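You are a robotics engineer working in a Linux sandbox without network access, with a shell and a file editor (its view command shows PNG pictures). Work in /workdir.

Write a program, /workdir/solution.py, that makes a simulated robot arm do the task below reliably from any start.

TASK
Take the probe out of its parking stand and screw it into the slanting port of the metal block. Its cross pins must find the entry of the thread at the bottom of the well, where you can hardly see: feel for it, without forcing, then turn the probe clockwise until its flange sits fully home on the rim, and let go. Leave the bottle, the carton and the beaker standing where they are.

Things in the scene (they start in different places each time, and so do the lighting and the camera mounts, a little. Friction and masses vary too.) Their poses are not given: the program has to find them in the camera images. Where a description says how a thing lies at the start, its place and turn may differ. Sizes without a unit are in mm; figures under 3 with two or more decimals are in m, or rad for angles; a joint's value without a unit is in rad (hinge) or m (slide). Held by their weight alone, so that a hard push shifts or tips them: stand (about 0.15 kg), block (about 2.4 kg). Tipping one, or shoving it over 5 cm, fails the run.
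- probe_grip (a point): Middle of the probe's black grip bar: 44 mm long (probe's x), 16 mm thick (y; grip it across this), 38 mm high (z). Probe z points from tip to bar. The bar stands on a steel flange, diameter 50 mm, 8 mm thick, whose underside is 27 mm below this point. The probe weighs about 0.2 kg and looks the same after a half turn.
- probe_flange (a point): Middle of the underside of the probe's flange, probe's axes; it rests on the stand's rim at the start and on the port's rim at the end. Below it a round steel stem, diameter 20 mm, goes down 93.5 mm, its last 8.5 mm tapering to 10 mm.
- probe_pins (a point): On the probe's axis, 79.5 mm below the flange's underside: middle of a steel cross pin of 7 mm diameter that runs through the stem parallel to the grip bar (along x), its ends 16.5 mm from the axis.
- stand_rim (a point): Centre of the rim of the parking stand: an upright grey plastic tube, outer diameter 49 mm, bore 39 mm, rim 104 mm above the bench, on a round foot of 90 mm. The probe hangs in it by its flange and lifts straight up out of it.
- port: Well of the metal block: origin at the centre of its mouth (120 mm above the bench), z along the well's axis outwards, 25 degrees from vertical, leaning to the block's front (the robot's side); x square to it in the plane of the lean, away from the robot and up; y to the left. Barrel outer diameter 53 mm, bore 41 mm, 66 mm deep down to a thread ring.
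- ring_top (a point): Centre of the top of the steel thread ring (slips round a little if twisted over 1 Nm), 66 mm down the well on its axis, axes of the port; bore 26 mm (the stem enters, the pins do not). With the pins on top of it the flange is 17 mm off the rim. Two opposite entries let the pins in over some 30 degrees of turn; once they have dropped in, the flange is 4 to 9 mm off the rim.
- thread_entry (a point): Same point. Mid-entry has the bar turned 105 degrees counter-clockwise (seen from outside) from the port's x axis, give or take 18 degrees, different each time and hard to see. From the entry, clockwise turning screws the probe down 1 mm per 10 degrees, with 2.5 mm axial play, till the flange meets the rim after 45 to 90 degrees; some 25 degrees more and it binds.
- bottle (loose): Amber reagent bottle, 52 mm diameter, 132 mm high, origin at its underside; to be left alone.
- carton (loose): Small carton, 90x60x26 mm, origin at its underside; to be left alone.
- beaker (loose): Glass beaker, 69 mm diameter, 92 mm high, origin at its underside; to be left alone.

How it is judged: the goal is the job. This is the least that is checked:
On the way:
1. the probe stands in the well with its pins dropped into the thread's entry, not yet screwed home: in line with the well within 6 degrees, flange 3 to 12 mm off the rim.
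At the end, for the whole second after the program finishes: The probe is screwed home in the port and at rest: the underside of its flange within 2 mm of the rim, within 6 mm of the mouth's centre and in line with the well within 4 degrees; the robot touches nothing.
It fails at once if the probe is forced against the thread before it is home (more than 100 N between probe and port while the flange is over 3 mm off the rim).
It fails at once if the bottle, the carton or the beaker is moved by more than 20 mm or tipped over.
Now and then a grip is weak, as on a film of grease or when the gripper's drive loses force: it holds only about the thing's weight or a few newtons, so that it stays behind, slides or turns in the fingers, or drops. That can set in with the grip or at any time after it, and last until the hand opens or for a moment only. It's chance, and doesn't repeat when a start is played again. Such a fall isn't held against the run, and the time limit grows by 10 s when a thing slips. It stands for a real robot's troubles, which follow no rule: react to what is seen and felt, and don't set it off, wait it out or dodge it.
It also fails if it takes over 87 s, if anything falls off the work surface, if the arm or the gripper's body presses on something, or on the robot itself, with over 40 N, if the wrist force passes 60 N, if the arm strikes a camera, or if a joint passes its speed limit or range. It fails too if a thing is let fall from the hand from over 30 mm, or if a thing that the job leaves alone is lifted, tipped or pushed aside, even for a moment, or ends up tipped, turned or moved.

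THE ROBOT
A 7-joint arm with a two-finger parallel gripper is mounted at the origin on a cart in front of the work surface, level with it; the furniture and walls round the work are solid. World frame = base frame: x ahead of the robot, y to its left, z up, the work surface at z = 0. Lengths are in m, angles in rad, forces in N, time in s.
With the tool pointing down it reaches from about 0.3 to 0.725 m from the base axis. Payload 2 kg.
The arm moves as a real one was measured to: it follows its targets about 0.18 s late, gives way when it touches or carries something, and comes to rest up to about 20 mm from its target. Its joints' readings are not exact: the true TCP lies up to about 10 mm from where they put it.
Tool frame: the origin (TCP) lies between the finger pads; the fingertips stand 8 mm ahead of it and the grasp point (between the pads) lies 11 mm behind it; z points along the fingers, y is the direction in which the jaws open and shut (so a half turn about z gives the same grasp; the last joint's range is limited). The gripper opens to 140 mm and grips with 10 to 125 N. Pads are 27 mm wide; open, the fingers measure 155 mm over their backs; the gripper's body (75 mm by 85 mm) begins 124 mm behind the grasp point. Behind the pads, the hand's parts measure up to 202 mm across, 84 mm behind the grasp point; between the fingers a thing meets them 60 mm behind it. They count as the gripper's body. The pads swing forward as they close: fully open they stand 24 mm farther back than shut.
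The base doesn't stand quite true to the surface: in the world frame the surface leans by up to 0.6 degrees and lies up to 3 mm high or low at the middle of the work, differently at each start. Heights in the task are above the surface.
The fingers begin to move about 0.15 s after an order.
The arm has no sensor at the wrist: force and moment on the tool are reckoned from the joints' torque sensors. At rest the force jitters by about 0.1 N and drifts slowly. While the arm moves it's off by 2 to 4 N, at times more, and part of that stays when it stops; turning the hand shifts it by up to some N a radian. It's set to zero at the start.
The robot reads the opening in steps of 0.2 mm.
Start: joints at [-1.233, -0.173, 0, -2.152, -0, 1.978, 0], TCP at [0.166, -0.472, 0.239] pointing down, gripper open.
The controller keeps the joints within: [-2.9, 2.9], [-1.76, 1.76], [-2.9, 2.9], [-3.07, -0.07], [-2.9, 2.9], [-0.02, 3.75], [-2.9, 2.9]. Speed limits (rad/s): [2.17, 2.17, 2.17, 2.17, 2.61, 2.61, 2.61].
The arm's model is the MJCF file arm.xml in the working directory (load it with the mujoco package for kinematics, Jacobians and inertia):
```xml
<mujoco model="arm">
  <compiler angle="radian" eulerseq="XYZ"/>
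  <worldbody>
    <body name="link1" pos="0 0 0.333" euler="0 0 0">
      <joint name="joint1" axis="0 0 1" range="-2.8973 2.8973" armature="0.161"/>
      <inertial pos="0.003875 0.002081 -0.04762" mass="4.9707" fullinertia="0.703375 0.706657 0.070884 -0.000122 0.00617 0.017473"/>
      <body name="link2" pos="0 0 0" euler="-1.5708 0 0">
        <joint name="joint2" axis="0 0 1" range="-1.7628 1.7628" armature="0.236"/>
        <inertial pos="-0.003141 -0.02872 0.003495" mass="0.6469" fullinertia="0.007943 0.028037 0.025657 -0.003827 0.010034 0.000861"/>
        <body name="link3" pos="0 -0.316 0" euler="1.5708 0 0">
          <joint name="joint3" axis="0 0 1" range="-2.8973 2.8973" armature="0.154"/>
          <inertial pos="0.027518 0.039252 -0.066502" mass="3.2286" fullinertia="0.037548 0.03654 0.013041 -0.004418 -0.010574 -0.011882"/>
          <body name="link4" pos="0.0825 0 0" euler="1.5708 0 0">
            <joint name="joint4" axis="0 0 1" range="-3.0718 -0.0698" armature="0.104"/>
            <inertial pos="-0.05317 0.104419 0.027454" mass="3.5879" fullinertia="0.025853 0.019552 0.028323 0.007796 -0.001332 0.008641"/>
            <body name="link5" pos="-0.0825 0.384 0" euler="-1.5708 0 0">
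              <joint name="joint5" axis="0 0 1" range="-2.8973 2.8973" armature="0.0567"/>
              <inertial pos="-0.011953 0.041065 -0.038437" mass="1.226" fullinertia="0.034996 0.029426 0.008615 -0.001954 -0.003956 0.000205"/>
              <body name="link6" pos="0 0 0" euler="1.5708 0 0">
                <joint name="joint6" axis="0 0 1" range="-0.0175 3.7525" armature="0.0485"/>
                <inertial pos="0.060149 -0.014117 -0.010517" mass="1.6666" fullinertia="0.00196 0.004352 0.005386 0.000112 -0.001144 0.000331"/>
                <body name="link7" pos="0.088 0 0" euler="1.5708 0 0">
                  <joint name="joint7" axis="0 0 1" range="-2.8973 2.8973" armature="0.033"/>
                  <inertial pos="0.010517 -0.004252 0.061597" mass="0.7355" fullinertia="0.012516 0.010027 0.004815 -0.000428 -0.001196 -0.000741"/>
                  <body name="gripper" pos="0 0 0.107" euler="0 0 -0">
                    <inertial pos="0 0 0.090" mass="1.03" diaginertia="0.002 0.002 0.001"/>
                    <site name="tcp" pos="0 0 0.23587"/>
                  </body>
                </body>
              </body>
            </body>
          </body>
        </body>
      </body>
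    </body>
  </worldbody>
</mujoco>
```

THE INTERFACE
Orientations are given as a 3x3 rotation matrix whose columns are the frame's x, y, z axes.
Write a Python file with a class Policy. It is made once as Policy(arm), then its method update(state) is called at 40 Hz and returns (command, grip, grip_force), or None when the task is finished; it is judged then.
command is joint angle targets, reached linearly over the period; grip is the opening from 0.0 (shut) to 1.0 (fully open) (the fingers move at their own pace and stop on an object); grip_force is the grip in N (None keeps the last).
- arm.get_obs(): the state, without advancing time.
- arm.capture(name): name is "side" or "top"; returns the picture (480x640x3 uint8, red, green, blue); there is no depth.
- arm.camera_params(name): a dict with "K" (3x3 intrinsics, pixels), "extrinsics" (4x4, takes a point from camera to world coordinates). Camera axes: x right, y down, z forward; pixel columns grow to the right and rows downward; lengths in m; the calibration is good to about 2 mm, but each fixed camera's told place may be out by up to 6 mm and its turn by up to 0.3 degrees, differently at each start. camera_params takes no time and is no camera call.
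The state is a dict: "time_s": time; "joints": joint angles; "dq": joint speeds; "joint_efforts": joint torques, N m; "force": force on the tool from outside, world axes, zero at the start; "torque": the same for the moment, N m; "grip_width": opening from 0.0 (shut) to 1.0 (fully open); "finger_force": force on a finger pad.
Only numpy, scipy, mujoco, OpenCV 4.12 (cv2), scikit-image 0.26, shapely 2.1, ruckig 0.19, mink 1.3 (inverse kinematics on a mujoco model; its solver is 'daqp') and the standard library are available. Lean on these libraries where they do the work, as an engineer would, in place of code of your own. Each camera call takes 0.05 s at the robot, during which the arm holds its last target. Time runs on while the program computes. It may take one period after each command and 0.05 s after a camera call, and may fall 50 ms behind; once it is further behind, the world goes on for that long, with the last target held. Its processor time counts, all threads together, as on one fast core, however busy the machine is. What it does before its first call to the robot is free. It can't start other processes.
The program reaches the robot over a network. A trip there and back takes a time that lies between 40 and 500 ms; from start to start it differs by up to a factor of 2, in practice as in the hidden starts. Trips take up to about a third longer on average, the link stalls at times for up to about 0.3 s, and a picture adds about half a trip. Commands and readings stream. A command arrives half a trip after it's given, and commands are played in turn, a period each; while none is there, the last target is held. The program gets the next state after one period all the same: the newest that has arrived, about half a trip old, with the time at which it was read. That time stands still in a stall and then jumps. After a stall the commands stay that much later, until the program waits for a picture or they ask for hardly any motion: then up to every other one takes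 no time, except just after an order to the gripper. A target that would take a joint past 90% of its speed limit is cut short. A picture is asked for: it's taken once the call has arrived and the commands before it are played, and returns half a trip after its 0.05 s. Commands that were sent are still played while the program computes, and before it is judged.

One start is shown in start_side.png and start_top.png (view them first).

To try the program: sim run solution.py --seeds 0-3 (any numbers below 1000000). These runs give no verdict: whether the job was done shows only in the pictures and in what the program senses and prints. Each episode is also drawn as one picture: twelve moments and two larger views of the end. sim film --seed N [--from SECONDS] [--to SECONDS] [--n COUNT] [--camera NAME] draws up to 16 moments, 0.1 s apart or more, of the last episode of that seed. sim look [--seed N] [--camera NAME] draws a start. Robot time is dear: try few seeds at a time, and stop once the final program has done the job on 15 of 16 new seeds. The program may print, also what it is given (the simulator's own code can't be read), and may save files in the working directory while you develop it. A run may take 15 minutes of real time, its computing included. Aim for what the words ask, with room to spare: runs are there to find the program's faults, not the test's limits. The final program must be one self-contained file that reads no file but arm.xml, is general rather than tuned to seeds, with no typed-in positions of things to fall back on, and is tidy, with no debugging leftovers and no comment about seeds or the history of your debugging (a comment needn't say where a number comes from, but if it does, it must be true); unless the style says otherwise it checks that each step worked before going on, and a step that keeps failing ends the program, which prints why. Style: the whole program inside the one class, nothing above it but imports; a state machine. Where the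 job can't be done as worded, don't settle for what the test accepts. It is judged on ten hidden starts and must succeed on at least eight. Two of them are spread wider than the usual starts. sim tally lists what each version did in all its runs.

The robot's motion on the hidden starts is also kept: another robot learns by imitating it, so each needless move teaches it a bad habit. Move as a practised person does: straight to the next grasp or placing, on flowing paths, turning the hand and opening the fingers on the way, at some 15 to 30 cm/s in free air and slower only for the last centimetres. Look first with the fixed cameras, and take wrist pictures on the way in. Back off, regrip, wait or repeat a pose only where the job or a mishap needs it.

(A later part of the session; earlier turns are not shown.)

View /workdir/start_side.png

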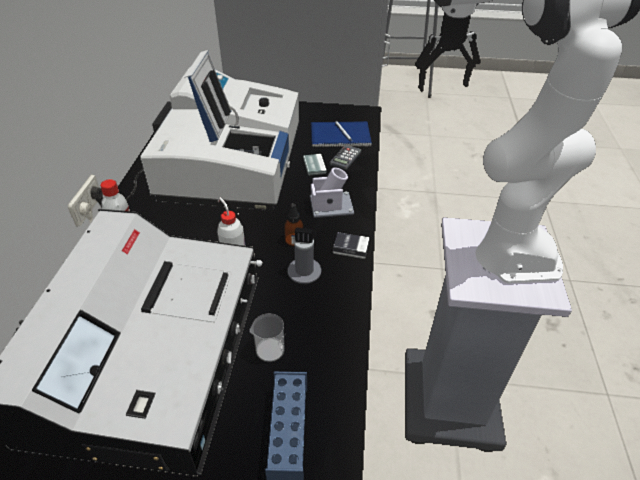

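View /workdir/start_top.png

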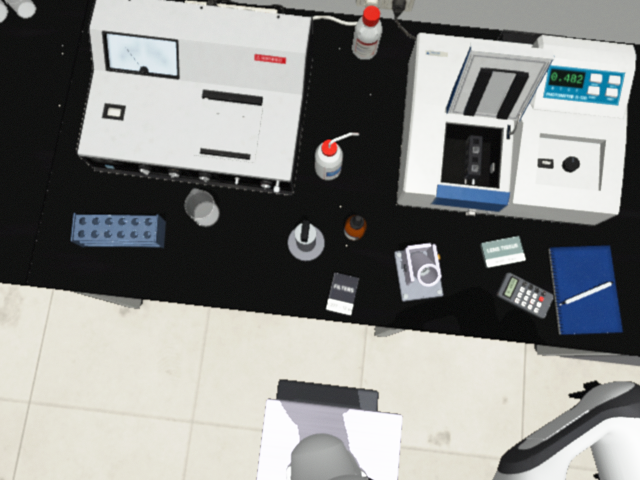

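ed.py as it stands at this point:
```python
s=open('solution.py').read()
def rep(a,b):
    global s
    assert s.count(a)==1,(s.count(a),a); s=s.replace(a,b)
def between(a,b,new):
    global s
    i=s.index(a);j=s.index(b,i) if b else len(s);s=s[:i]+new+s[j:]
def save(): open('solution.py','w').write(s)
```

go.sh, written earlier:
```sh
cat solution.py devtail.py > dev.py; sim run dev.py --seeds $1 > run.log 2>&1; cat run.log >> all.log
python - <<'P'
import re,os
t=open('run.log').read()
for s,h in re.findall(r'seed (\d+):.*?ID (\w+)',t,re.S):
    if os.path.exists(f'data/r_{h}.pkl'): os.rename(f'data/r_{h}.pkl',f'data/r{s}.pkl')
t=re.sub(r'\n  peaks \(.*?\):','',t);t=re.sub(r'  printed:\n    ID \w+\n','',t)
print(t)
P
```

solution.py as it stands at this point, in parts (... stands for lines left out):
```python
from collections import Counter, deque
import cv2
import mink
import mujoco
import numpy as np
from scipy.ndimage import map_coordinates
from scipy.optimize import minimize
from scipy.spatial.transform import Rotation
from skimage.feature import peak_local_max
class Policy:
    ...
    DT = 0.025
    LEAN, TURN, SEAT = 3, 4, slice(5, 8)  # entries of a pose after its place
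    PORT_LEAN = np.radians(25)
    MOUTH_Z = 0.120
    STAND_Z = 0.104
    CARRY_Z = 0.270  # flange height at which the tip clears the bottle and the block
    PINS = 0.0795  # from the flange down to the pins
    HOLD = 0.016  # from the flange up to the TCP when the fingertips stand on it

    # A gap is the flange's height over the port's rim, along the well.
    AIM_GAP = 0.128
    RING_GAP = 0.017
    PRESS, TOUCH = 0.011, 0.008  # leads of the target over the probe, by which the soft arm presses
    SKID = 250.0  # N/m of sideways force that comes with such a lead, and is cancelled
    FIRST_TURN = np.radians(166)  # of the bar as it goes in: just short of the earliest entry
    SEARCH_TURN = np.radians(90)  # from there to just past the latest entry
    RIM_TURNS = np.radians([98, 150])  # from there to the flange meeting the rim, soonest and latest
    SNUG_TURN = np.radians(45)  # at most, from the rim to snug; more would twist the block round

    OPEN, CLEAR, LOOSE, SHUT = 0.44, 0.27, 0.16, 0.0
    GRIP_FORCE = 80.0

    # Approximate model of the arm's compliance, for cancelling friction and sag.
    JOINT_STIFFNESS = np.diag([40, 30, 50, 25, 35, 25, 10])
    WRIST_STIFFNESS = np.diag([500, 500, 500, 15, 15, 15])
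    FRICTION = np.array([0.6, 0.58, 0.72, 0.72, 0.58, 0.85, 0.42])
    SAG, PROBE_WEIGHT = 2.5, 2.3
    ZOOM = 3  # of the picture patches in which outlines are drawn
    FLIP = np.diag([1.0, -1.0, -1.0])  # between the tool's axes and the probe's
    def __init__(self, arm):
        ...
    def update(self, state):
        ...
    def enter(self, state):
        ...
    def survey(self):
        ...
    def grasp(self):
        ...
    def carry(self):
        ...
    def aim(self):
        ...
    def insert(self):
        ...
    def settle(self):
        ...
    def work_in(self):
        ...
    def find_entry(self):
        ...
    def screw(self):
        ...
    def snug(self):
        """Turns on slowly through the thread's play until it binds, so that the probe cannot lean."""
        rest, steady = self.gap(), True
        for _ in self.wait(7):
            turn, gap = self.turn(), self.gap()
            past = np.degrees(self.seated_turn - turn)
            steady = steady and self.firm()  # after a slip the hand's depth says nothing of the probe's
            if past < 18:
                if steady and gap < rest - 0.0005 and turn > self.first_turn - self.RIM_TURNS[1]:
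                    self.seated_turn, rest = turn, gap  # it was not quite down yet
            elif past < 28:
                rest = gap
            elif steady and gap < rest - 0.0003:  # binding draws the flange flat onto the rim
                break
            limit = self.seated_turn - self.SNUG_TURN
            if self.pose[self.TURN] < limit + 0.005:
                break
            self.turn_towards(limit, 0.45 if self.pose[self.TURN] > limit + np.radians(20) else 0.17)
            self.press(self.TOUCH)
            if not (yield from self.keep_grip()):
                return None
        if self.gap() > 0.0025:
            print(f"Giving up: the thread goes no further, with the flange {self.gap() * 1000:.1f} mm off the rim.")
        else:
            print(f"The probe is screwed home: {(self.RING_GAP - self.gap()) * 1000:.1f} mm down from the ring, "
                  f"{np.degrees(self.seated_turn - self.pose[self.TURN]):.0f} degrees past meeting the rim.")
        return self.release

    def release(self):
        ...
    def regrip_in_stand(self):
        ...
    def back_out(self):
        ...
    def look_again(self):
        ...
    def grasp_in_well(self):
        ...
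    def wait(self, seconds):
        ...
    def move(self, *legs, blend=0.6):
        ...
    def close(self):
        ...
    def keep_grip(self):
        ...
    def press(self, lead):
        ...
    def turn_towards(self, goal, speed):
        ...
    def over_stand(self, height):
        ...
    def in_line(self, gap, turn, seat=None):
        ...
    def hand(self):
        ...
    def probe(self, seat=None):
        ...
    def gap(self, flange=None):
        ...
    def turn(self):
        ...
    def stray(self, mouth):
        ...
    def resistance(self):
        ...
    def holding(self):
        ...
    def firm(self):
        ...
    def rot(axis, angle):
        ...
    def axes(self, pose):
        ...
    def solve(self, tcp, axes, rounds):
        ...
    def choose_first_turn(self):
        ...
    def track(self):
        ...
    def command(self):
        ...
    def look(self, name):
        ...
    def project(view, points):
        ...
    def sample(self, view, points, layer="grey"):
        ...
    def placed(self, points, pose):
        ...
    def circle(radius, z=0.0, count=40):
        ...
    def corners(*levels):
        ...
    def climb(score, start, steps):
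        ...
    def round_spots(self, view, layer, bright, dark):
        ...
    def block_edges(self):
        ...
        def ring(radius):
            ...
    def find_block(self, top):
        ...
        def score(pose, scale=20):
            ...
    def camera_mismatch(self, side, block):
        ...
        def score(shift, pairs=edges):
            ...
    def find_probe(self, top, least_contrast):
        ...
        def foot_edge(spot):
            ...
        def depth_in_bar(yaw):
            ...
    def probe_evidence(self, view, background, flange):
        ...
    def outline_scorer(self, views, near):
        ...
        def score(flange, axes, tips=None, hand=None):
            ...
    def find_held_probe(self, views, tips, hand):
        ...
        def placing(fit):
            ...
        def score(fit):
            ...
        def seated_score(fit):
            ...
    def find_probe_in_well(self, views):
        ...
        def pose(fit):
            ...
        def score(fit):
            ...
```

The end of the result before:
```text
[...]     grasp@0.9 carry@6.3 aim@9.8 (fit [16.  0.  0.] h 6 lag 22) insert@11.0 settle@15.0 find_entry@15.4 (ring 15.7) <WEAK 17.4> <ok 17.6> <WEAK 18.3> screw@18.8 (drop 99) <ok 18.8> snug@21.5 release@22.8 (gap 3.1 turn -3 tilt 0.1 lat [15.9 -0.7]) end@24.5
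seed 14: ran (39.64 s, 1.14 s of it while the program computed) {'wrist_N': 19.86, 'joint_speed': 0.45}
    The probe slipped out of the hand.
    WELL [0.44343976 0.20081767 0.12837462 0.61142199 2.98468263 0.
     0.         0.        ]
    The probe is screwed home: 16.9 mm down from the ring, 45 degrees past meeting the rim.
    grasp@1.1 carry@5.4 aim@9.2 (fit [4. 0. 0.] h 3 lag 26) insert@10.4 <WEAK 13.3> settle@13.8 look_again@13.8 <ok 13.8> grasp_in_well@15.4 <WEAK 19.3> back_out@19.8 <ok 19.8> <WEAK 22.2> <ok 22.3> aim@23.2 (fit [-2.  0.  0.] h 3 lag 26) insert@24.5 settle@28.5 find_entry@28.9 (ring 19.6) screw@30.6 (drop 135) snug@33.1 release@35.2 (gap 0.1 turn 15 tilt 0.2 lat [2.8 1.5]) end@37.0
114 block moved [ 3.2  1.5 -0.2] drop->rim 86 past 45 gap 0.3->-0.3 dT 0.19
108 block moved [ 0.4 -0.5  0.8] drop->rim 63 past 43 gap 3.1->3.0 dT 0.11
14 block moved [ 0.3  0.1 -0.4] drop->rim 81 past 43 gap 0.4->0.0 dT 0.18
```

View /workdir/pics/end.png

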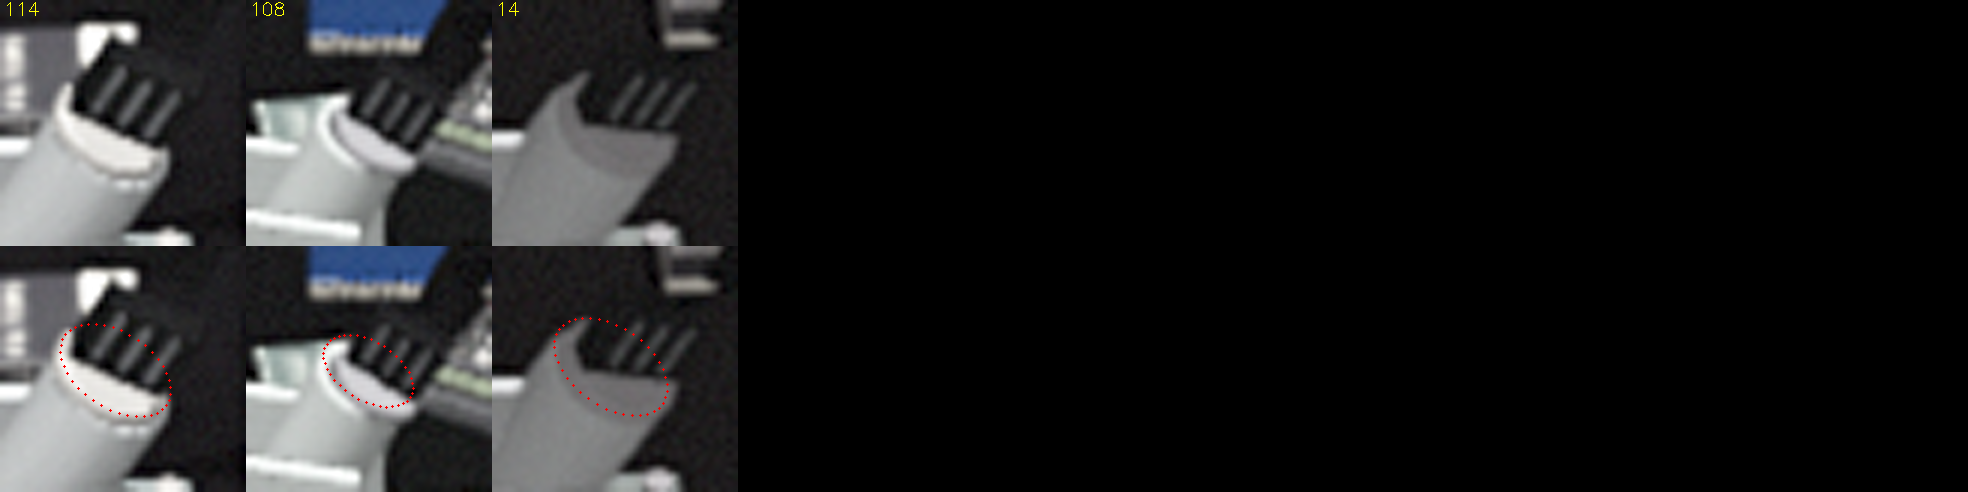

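```bash
cd /workdir; python - <<'E'
from ed import *
rep("elif steady and gap < rest - 0.0003:  #","elif steady and gap < min(rest - 0.0003, 0.0008):  #")
rep("            limit = self.seated_turn - self.SNUG_TURN\n","""            early = np.clip(rest - 0.0007, 0, 0.0022)  # a tilted flange meets the rim with thread to spare
            limit = self.seated_turn - self.SNUG_TURN - early * self.THREAD
""")
rep("    FIRST_TURN =","    THREAD = np.radians(10) / 0.001  # turn per depth\n    FIRST_TURN =")
rep("# at most, from the rim to snug;","# from the rim to snug;")
save()
E
sh go.sh 108 weak125; python seat.py 108; sim run solution.py --seeds 200-215 > final.log; grep -v "drawn\|printed" final.log | sed 's/peaks (.*limit)://'; python - <<'E'
import re,cv2,numpy as np
F=re.findall(r'seed (\d+) drawn, picture: (\S+)',open('final.log').read());o=[]
for s,f in F:
    a=cv2.imread(f);im=cv2.resize(a[795:1000,850:975],None,fx=3.6,fy=3.6,interpolation=cv2.INTER_CUBIC);im=(255*(im/255)**.75).astype(np.uint8);cv2.putText(im,s,(3,25),0,.9,(0,255,255),2);o.append(im)
for k in(0,1):cv2.imwrite(f'pics/end{k}.png',np.vstack([np.hstack(o[k*8+i:k*8+i+4]) for i in(0,4)]))
E
```

View /workdir/pics/end0.png

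View /workdir/pics/end1.png

```text
seed 108: ran (27.75 s, 0.62 s of it while the program computed) {'wrist_N': 14.05, 'joint_speed': 0.34}
    The grip is weak: gripping anew.
    The probe is screwed home: 16.0 mm down from the ring, 54 degrees past meeting the rim.
    grasp@0.9 carry@6.2 aim@9.8 (fit [4. 0. 0.] h 6 lag 22) insert@10.9 settle@14.9 find_entry@15.2 (ring 20.1) <WEAK 17.2> <ok 17.5> <WEAK 18.1> screw@18.7 (drop 98) <ok 18.7> snug@21.2 release@23.6 (gap 1.0 turn -18 tilt 0.7 lat [ 5.9 -3.7]) end@25.3
seed 108 drawn, picture: /workdir/pics/film_96_108.png
1 run

108 block moved [  5.   -4.1 -15.2] drop->rim 71 past 50 gap 2.4->1.1 dT 0.40
seed 200: ran (23.85 s, 0.63 s of it while the program computed)
   {'wrist_N': 12.88, 'joint_speed': 0.34}
    The probe is screwed home: 16.1 mm down from the ring, 48 degrees past meeting the rim.
seed 201: ran (24.45 s, 0.65 s of it while the program computed)
   {'wrist_N': 13.31, 'joint_speed': 0.48}
    The probe is screwed home: 16.6 mm down from the ring, 45 degrees past meeting the rim.
seed 202: ran (28.19 s, 0.62 s of it while the program computed)
   {'wrist_N': 12.82, 'joint_speed': 0.38}
    The grip is weak: gripping anew.
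    The probe is screwed home: 16.6 mm down from the ring, 45 degrees past meeting the rim.
seed 203: ran (24.78 s, 0.61 s of it while the program computed)
   {'wrist_N': 15.17, 'joint_speed': 0.37}
    The probe is screwed home: 15.7 mm down from the ring, 51 degrees past meeting the rim.
seed 204: ran (25.93 s, 0.57 s of it while the program computed)
   {'wrist_N': 15.21, 'joint_speed': 0.58}
    The probe is screwed home: 16.6 mm down from the ring, 45 degrees past meeting the rim.
seed 205: ran (23.77 s, 0.5 s of it while the program computed)
   {'wrist_N': 15.35, 'joint_speed': 0.35}
    The probe is screwed home: 16.6 mm down from the ring, 45 degrees past meeting the rim.
seed 206: ran (25.91 s, 0.53 s of it while the program computed)
   {'wrist_N': 11.16, 'joint_speed': 0.42}
    The probe is screwed home: 16.6 mm down from the ring, 45 degrees past meeting the rim.
seed 207: ran (23.67 s, 0.57 s of it while the program computed)
   {'wrist_N': 15.24, 'joint_speed': 0.36}
    The probe is screwed home: 16.1 mm down from the ring, 49 degrees past meeting the rim.
seed 208: ran (25.96 s, 0.61 s of it while the program computed)
   {'wrist_N': 14.52, 'joint_speed': 0.43}
    The probe is screwed home: 16.7 mm down from the ring, 45 degrees past meeting the rim.
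seed 209: ran (24.89 s, 0.57 s of it while the program computed)
   {'wrist_N': 12.31, 'joint_speed': 0.4}
    The probe is screwed home: 17.3 mm down from the ring, 45 degrees past meeting the rim.
seed 210: ran (22.95 s, 0.56 s of it while the program computed)
   {'wrist_N': 14.29, 'joint_speed': 0.43}
    The probe is screwed home: 15.5 mm down from the ring, 52 degrees past meeting the rim.
seed 211: ran (26.57 s, 0.65 s of it while the program computed)
   {'wrist_N': 12.24, 'joint_speed': 0.45}
    The probe is screwed home: 16.6 mm down from the ring, 45 degrees past meeting the rim.
seed 212: ran (24.62 s, 0.53 s of it while the program computed)
   {'wrist_N': 13.74, 'joint_speed': 0.46}
    The probe is screwed home: 16.2 mm down from the ring, 45 degrees past meeting the rim.
seed 213: ran (24.51 s, 0.6 s of it while the program computed)
   {'wrist_N': 14.98, 'joint_speed': 0.39}
    The probe is screwed home: 16.5 mm down from the ring, 39 degrees past meeting the rim.
seed 214: ran (26.06 s, 0.61 s of it while the program computed)
   {'wrist_N': 16.16, 'joint_speed': 0.39}
    The probe is screwed home: 16.7 mm down from the ring, 45 degrees past meeting the rim.
seed 215: ran (23.82 s, 0.57 s of it while the program computed)
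   {'wrist_N': 14.93, 'joint_speed': 0.49}
    The probe is screwed home: 16.6 mm down from the ring, 45 degrees past meeting the rim.
16 run
```

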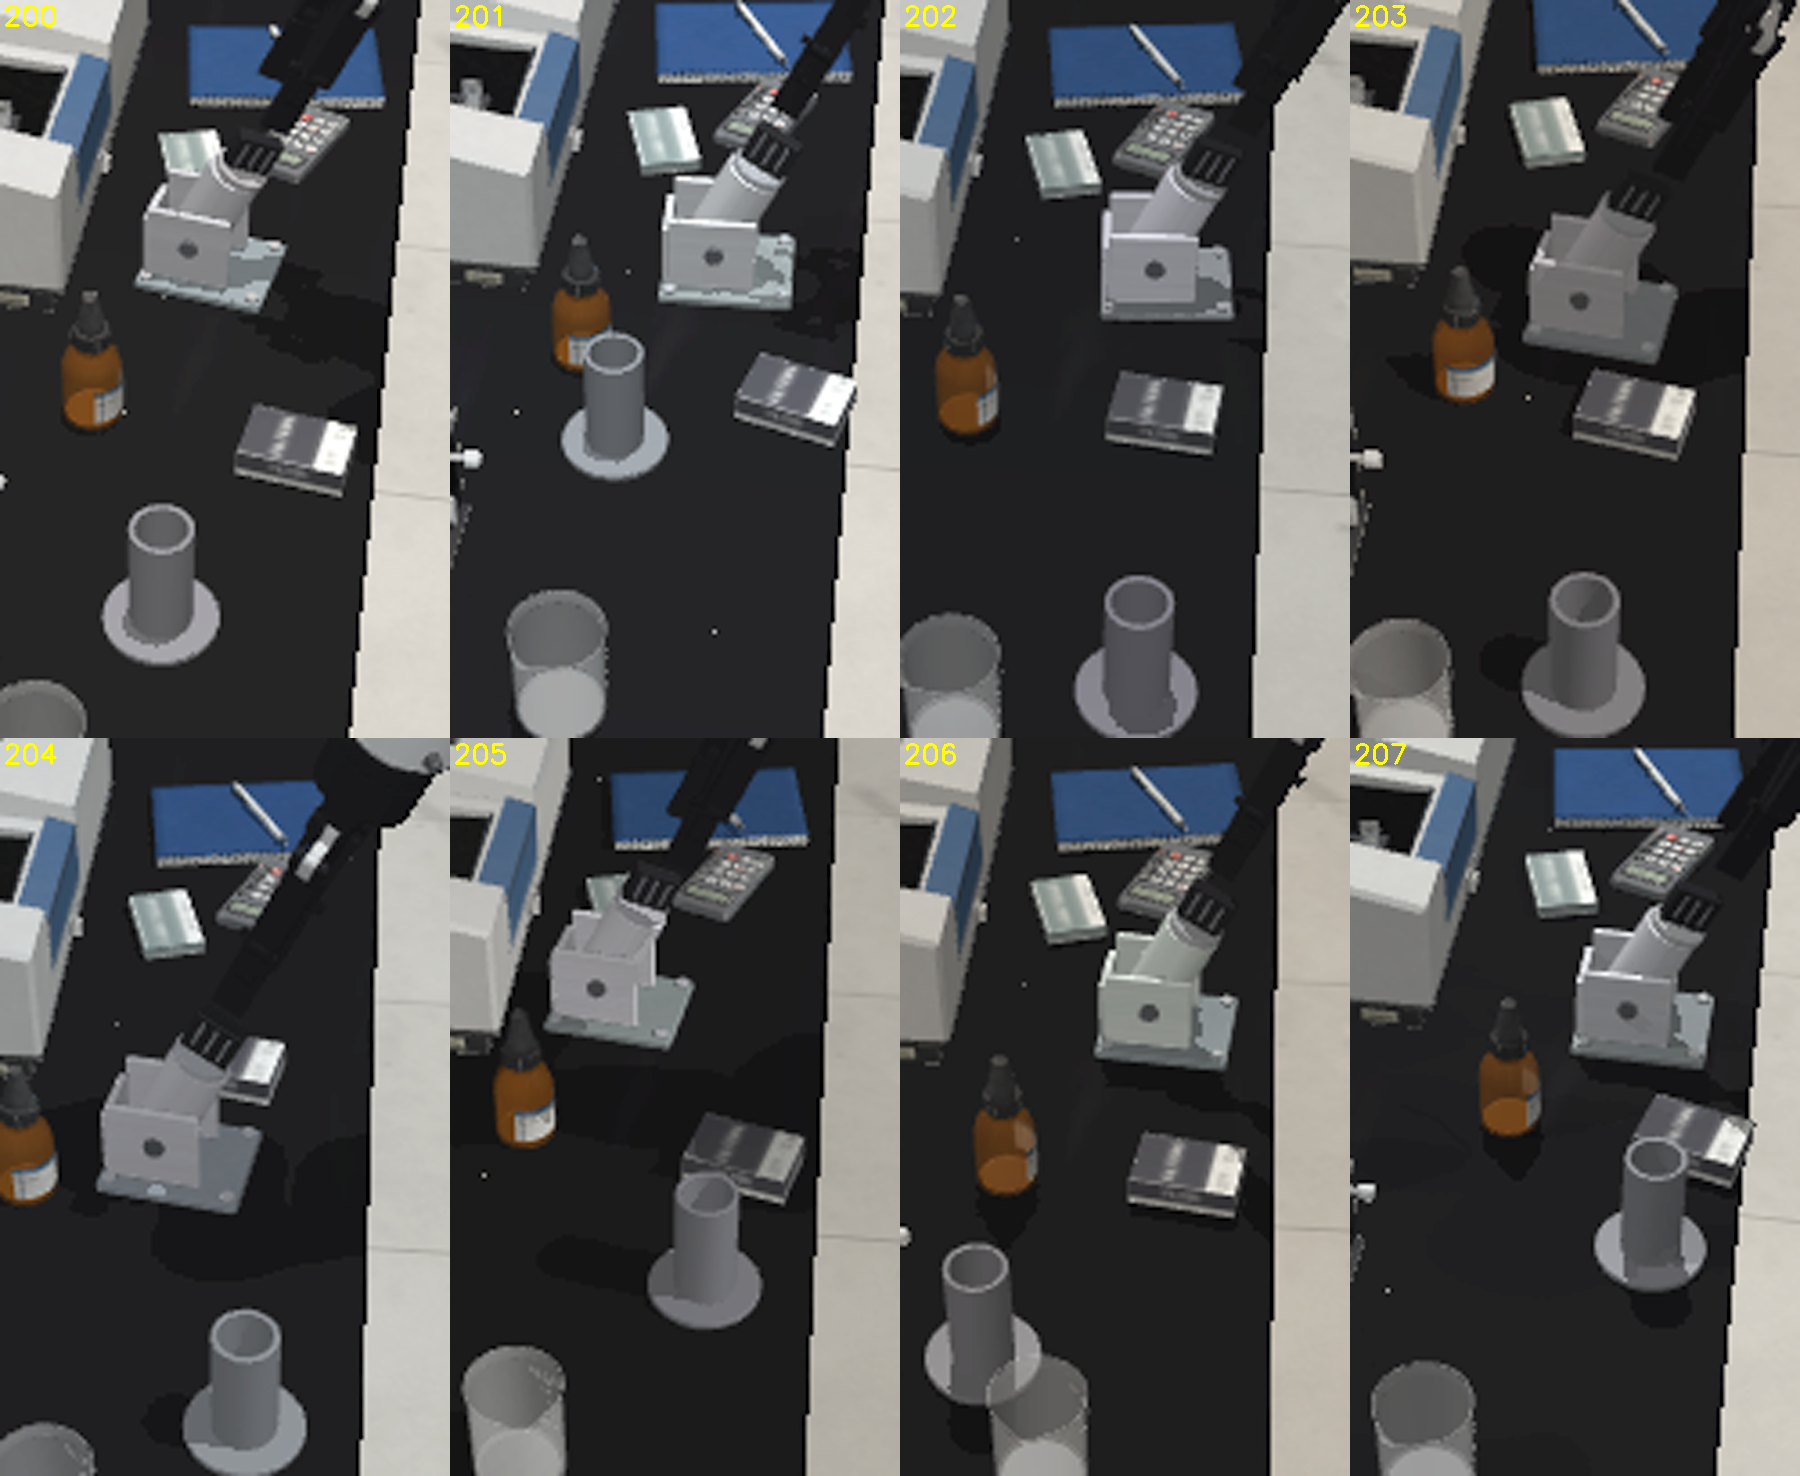

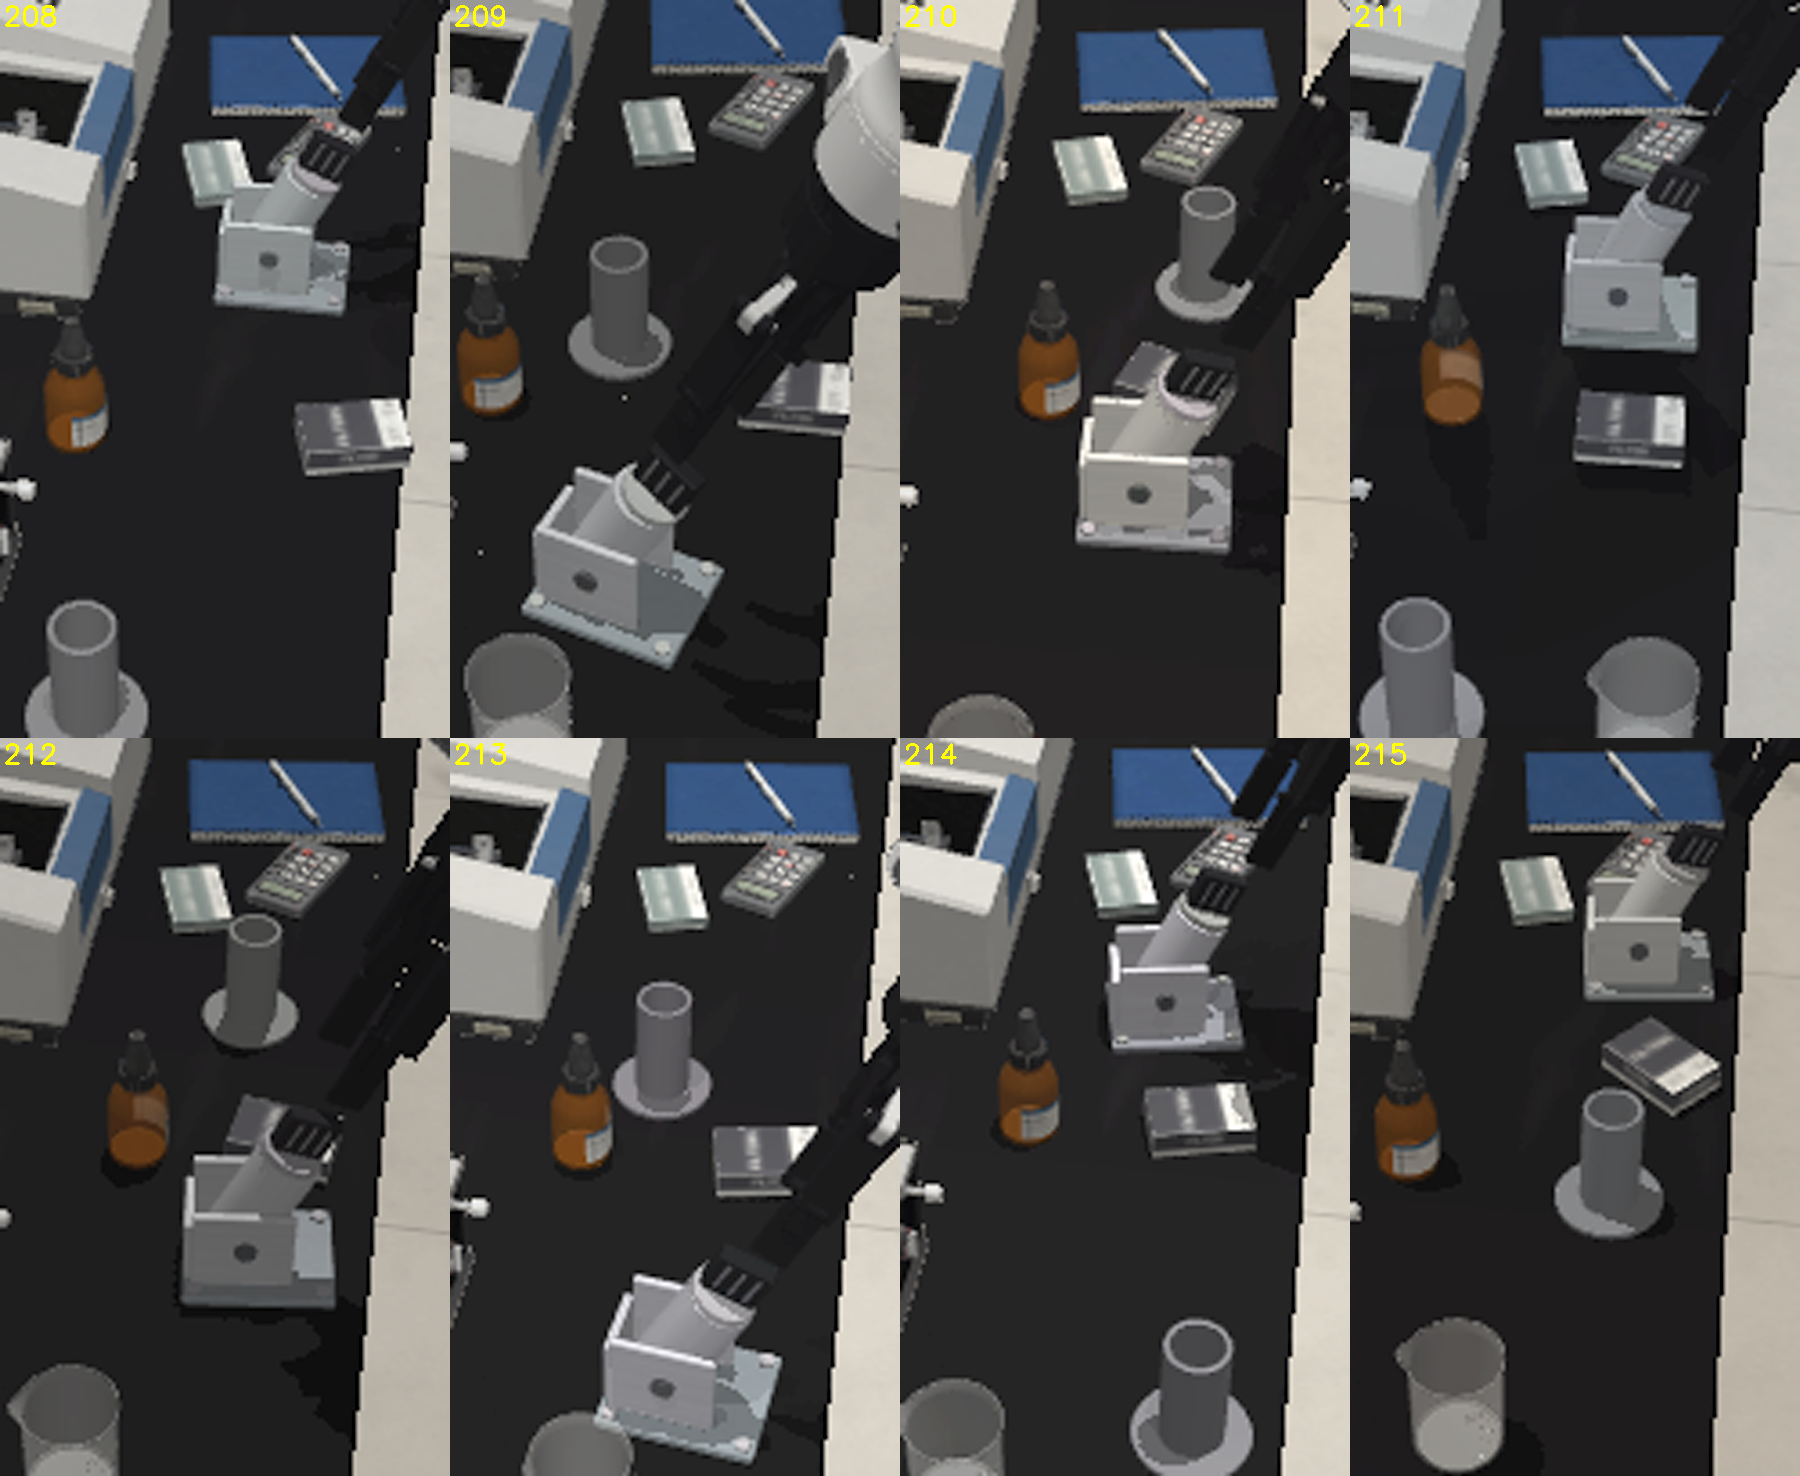

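```bash
cd /workdir && sim tally | tail -40; python -c "
import ast;t=ast.parse(open('solution.py').read());print([type(n).__name__ for n in t.body])"; wc -l solution.py; grep -n -i -E "seed|debug|open\(|imwrite|savez|np\.load" solution.py; grep -n "print(" solution.py; sha256sum solution.py; sha1sum solution.py; md5sum solution.py
```

```text
versions 1-14: 68 runs
version 15, dev.py: 2 runs, on seeds 5,20; peak wrist force 15 N, highest fall 0 mm, largest shift of a thing to be left alone 2 mm
version 16, dev.py: 1 runs, on seeds 1; peak wrist force 26 N, highest fall 0 mm, largest shift of a thing to be left alone 3 mm
version 17, dev.py: 2 runs, on seeds 1,20; peak wrist force 15 N, highest fall 0 mm, largest shift of a thing to be left alone 3 mm
version 18, dev.py: 1 runs, on seeds 7; peak wrist force 18 N, highest fall 0 mm, largest shift of a thing to be left alone 2 mm
version 19, solution.py: 16 runs, on seeds 100-115; peak wrist force 17 N, highest fall 0 mm, largest shift of a thing to be left alone 10 mm
version 20, dev.py: 1 runs, on seeds 105; peak wrist force 17 N, highest fall 0 mm, largest shift of a thing to be left alone 4 mm
version 21, dev.py: 1 runs, on seeds 114; peak wrist force 15 N, highest fall 0 mm, largest shift of a thing to be left alone 2 mm
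version 22, dev.py: 1 runs, on seeds 114; peak wrist force 13 N, highest fall 0 mm, largest shift of a thing to be left alone 2 mm
version 23, dev.py: 1 runs, on seeds 108; peak wrist force 14 N, highest fall 0 mm, largest shift of a thing to be left alone 1 mm
version 24, dev.py: 1 runs, on seeds 14; peak wrist force 20 N, highest fall 31 mm, largest shift of a thing to be left alone 4 mm
version 25, dev.py: 1 runs, on seeds 108; peak wrist force 14 N, highest fall 0 mm, largest shift of a thing to be left alone 1 mm
version 26, solution.py as it stands: 16 runs, on seeds 200-215; peak wrist force 16 N, highest fall 0 mm, largest shift of a thing to be left alone 4 mm
['ImportFrom', 'Import', 'Import', 'Import', 'Import', 'ImportFrom', 'ImportFrom', 'ImportFrom', 'ImportFrom', 'ClassDef']
789 solution.py
95:            print(f"Giving up: step '{state.__name__}' keeps failing.")
111:            print("Cannot see the block." if block is None else "Cannot see the probe.")
144:            print("The fingers did not reach the flange.")
156:                print("The probe slipped out of the hand.")
160:                print("The grip is weak: gripping anew.")
172:            print("The probe slipped out of the hand.")
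182:            print("Cannot see the probe in the hand.")
210:                print("The probe slipped out of the hand.")
214:                print("The probe has strayed from the well.")
229:            print("The probe has slid back against the fingertips.")
233:            print(f"The probe caught {self.gap() * 1000:.0f} mm above home.")
265:        print("The pins did not find the thread's entry.")
278:                    print("The pins are not in the thread.")
283:                print("Did not feel the flange meet the rim: going by the turn.")
290:        print("Giving up: the probe does not turn in the thread.")
316:            print(f"Giving up: the thread goes no further, with the flange {self.gap() * 1000:.1f} mm off the rim.")
318:            print(f"The probe is screwed home: {(self.RING_GAP - self.gap()) * 1000:.1f} mm down from the ring, "
331:            print("The hand has not come clear of the probe.")
346:                print("Giving up: the probe is stuck in the well.")
371:        print("Giving up: the probe is neither in its stand nor in the well.")
418:        print("No firm grip on the bar.")
427:        print("The grip is weak: gripping anew.")
efad108d72a40e400ab07b109068b67bf897fe9ecb7f087bbac26f783933486c  solution.py
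dd1784803aece2b2b5c57572c4cf7fd7be66b82d  solution.py
ef634d6188bedec6d59d40fb0f5f6223  solution.py
```

```bash
cd /workdir && sim tally --help 2>&1 | head; ls -t | head -20; cat go.sh; cat devtail.py | head -80; grep -l -r "seed 14\b" /tmp/bash_jobs.$UID/*/stdout 2>/dev/null | xargs -r ls -t | head -1 | xargs -r head -40
```

```text
usage: sim tally [-h] [program]

positional arguments:
  program

options:
  -h, --help  show this help message and exit
final.log
pics
data
all.log
run.log
dev.py
solution.py
devtail.py
seat.py
show.py
ext.py
ov.py
go.sh
end.py
prof.py
ed.py
tv.py
held.py
a5.py
e2.py
cat solution.py devtail.py | sed "s/^MODE=''/MODE='$2'/" > dev.py; sim run dev.py --seeds $1 > run.log 2>&1; cat run.log >> all.log
python - <<'P'
import re,os
t=open('run.log').read()
for s,h in re.findall(r'seed (\d+):.*?ID (\w+)',t,re.S):
    if os.path.exists(f'data/r_{h}.pkl'): os.rename(f'data/r_{h}.pkl',f'data/r{s}.pkl')
t=re.sub(r'\n  peaks \(.*?\):','',t);t=re.sub(r'  printed:\n    ID \w+\n','',t)
print(t)
P


import pickle, hashlib
_P = Policy
class Policy(_P):
    def __init__(s, arm):
        super().__init__(arm); s.log=[]; s.name='survey'; s.pics=[]; s.fits=[]
        s.id=hashlib.md5(np.array(arm.camera_params('top')['extrinsics']).tobytes()).hexdigest()[:6]; print('ID',s.id); s.line=[]; s.weak=False
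    def enter(s, st):
        s.name=st.__name__ if st else 'end'; s.line.append(f"{s.name}@{s.obs['time_s']:.1f}")
        if s.name=='find_entry': s.line.append(f'(ring {s.gap()*1e3:.1f})')
        if s.name=='screw': s.line.append(f'(drop {np.degrees(s.turn()-s.half_turn):.0f})')
        if s.name=='release': s.line.append(f"(gap {s.gap()*1e3:.1f} turn {np.degrees(s.turn()-s.half_turn):.0f} tilt {np.degrees(np.arccos(s.probe()[1][:,2]@s.port[:,2])):.1f} lat {((s.mouth-s.m0)@s.port*1e3).round(1)[:2]})")
        if s.name=='insert': s.m0=s.mouth.copy()
        return super().enter(st)
    half_turn=property(lambda s:s.first_turn-s.FIRST_TURN)
    def find_probe_in_well(s,v):
        r=super().find_probe_in_well(v); print('WELL',r); return r
    def look(s,n):
        v=super().look(n); s.pics.append((n,s.name,v['colour'].astype(np.uint8),v['eye'],v['to_pixels'])); return v
    def find_held_probe(s,*a):
        f=super().find_held_probe(*a); s.fits.append((len(s.pics),a[1:],f)); s.line.append(f'(fit {None if f is None else (f[1]*1e3).round()} h {s.height_error*1e3:.0f} lag {s.lag})'); return f
    def update(s, st):
        r=super().update(st)
        if r is not None:
            f,A=s.probe(); m=getattr(s,'m0',s.mouth)
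            w=s.grip==0 and s.name not in('grasp',) and st['finger_force']<50
            if w!=s.weak: s.weak=w; s.line.append(f"<{'WEAK' if w else 'ok'} {st['time_s']:.1f}>")
            s.log.append(dict(t=st['time_s'],name=s.name,gap=s.gap(),rgap=s.gap(s.pose[:3]),turn=s.turn()-s.half_turn,rturn=s.pose[4]-s.half_turn,pins=(f-s.PINS*A[:,2]-m)@s.port,tilt=A[:,2]@s.port,F=st['force']@s.port,T=st['torque']@s.port,w=st['grip_width'],ff=st['finger_force'],q=st['joints'],trim=s.trim.copy(),f=f,pose=s.pose.copy(),e7=st['joint_efforts'][6]))
        if r is None: s.look('side'); s.look('top'); s.log.append(dict(t=999,mouth=s.seen_mouth,port=s.port,turn=s.pose[4]))
        if r is None or (st['time_s']>84 and s.line):
            print(' '.join(s.line)); s.line=[]; pickle.dump((s.log,s.pics,s.fits),open(f'data/r_{s.id}.pkl','wb'))
        return r

_Q=Policy
MODE=''
class Policy(_Q):
    n=0
    def find_held_probe(s,*a):
        f=super().find_held_probe(*a)
        return (f[0]+[.009,-.006,0],f[1]) if MODE=='aim' and s.visits['aim']==1 else f
    def update(s,st):
        if MODE.startswith('weak') and s.name in('find_entry','screw','snug') and np.degrees(s.turn()-s.half_turn)<int(MODE[4:]) and s.n==0:
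            st=dict(st,finger_force=3.); s.n=int(s.grip>0)
        r=super().update(st)
        if r is None: return r
        if MODE.startswith('slide') and s.name=='carry' and s.pose[3]>.3 and s.n<int(MODE[5:]):
            s.n+=1; return r[0],.116,10
        if MODE=='well' and s.name=='insert' and s.gap(s.pose[:3])<.068 and s.n<20:
            s.n+=1; return r[0],.14,10
        return r
```

```bash
cd /workdir && grep -A8 "seed 14:" all.log | tail -14 | cut -c1-700; echo ----; head -12 final.log | cut -c1-500
```

```text
    WELL (array([-0.0073925 ,  0.01696078,  0.59571647,  3.03636967]), np.float32(169.53839))
    The probe is screwed home.
    grasp@1.1 carry@5.5 aim@9.2 (fit [3. 7. 3. 4. 0. 0.] alt [ 8. -1.] 1 st 93.0 h 3 lag 26) insert@10.5 <WEAK 13.2> settle@13.8 look_again@13.8 <ok 13.8> grasp_in_well@15.4 <WEAK 19.3> back_out@19.8 <ok 19.8> aim@23.2 (fit [-1.  8.  0. -1.  0.  0.] alt [-5.  1.] 1 st 91.0 h 3 lag 26) insert@24.5 settle@28.6 find_entry@28.9 (ring 17.6) screw@30.6 (drop 134) release@34.1 (gap 0.4 turn 27 tilt 0.2 lat [6.4 4.7]) end@35.6
seed 14 drawn, picture: /workdir/pics/film_47_14.png
--
seed 14: ran (39.64 s, 1.14 s of it while the program computed)
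  peaks (forces smoothed over 0.04 s; joint_speed as a share of its limit): {'wrist_N': 19.86, 'joint_speed': 0.45}
  printed:
    ID dfe117
    The probe slipped out of the hand.
    WELL [0.44343976 0.20081767 0.12837462 0.61142199 2.98468263 0.
     0.         0.        ]
    The probe is screwed home: 16.9 mm down from the ring, 45 degrees past meeting the rim.
    grasp@1.1 carry@5.4 aim@9.2 (fit [4. 0. 0.] h 3 lag 26) insert@10.4 <WEAK 13.3> settle@13.8 look_again@13.8 <ok 13.8> grasp_in_well@15.4 <WEAK 19.3> back_out@19.8 <ok 19.8> <WEAK 22.2> <ok 22.3> aim@23.2 (fit [-2.  0.  0.] h 3 lag 26) insert@24.5 settle@28.5 find_entry@28.9 (ring 19.6) screw@30.6 (drop 135) snug@33.1 release@35.2 (gap 0.1 turn 15 tilt 0.2 lat [2.8 1.5]) end@37.0
----
seed 200: ran (23.85 s, 0.63 s of it while the program computed)
  peaks (forces smoothed over 0.04 s; joint_speed as a share of its limit): {'wrist_N': 12.88, 'joint_speed': 0.34}
  printed:
    The probe is screwed home: 16.1 mm down from the ring, 48 degrees past meeting the rim.
seed 201: ran (24.45 s, 0.65 s of it while the program computed)
  peaks (forces smoothed over 0.04 s; joint_speed as a share of its limit): {'wrist_N': 13.31, 'joint_speed': 0.48}
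  printed:
    The probe is screwed home: 16.6 mm down from the ring, 45 degrees past meeting the rim.
seed 202: ran (28.19 s, 0.62 s of it while the program computed)
  peaks (forces smoothed over 0.04 s; joint_speed as a share of its limit): {'wrist_N': 12.82, 'joint_speed': 0.38}
  printed:
    The grip is weak: gripping anew.
```

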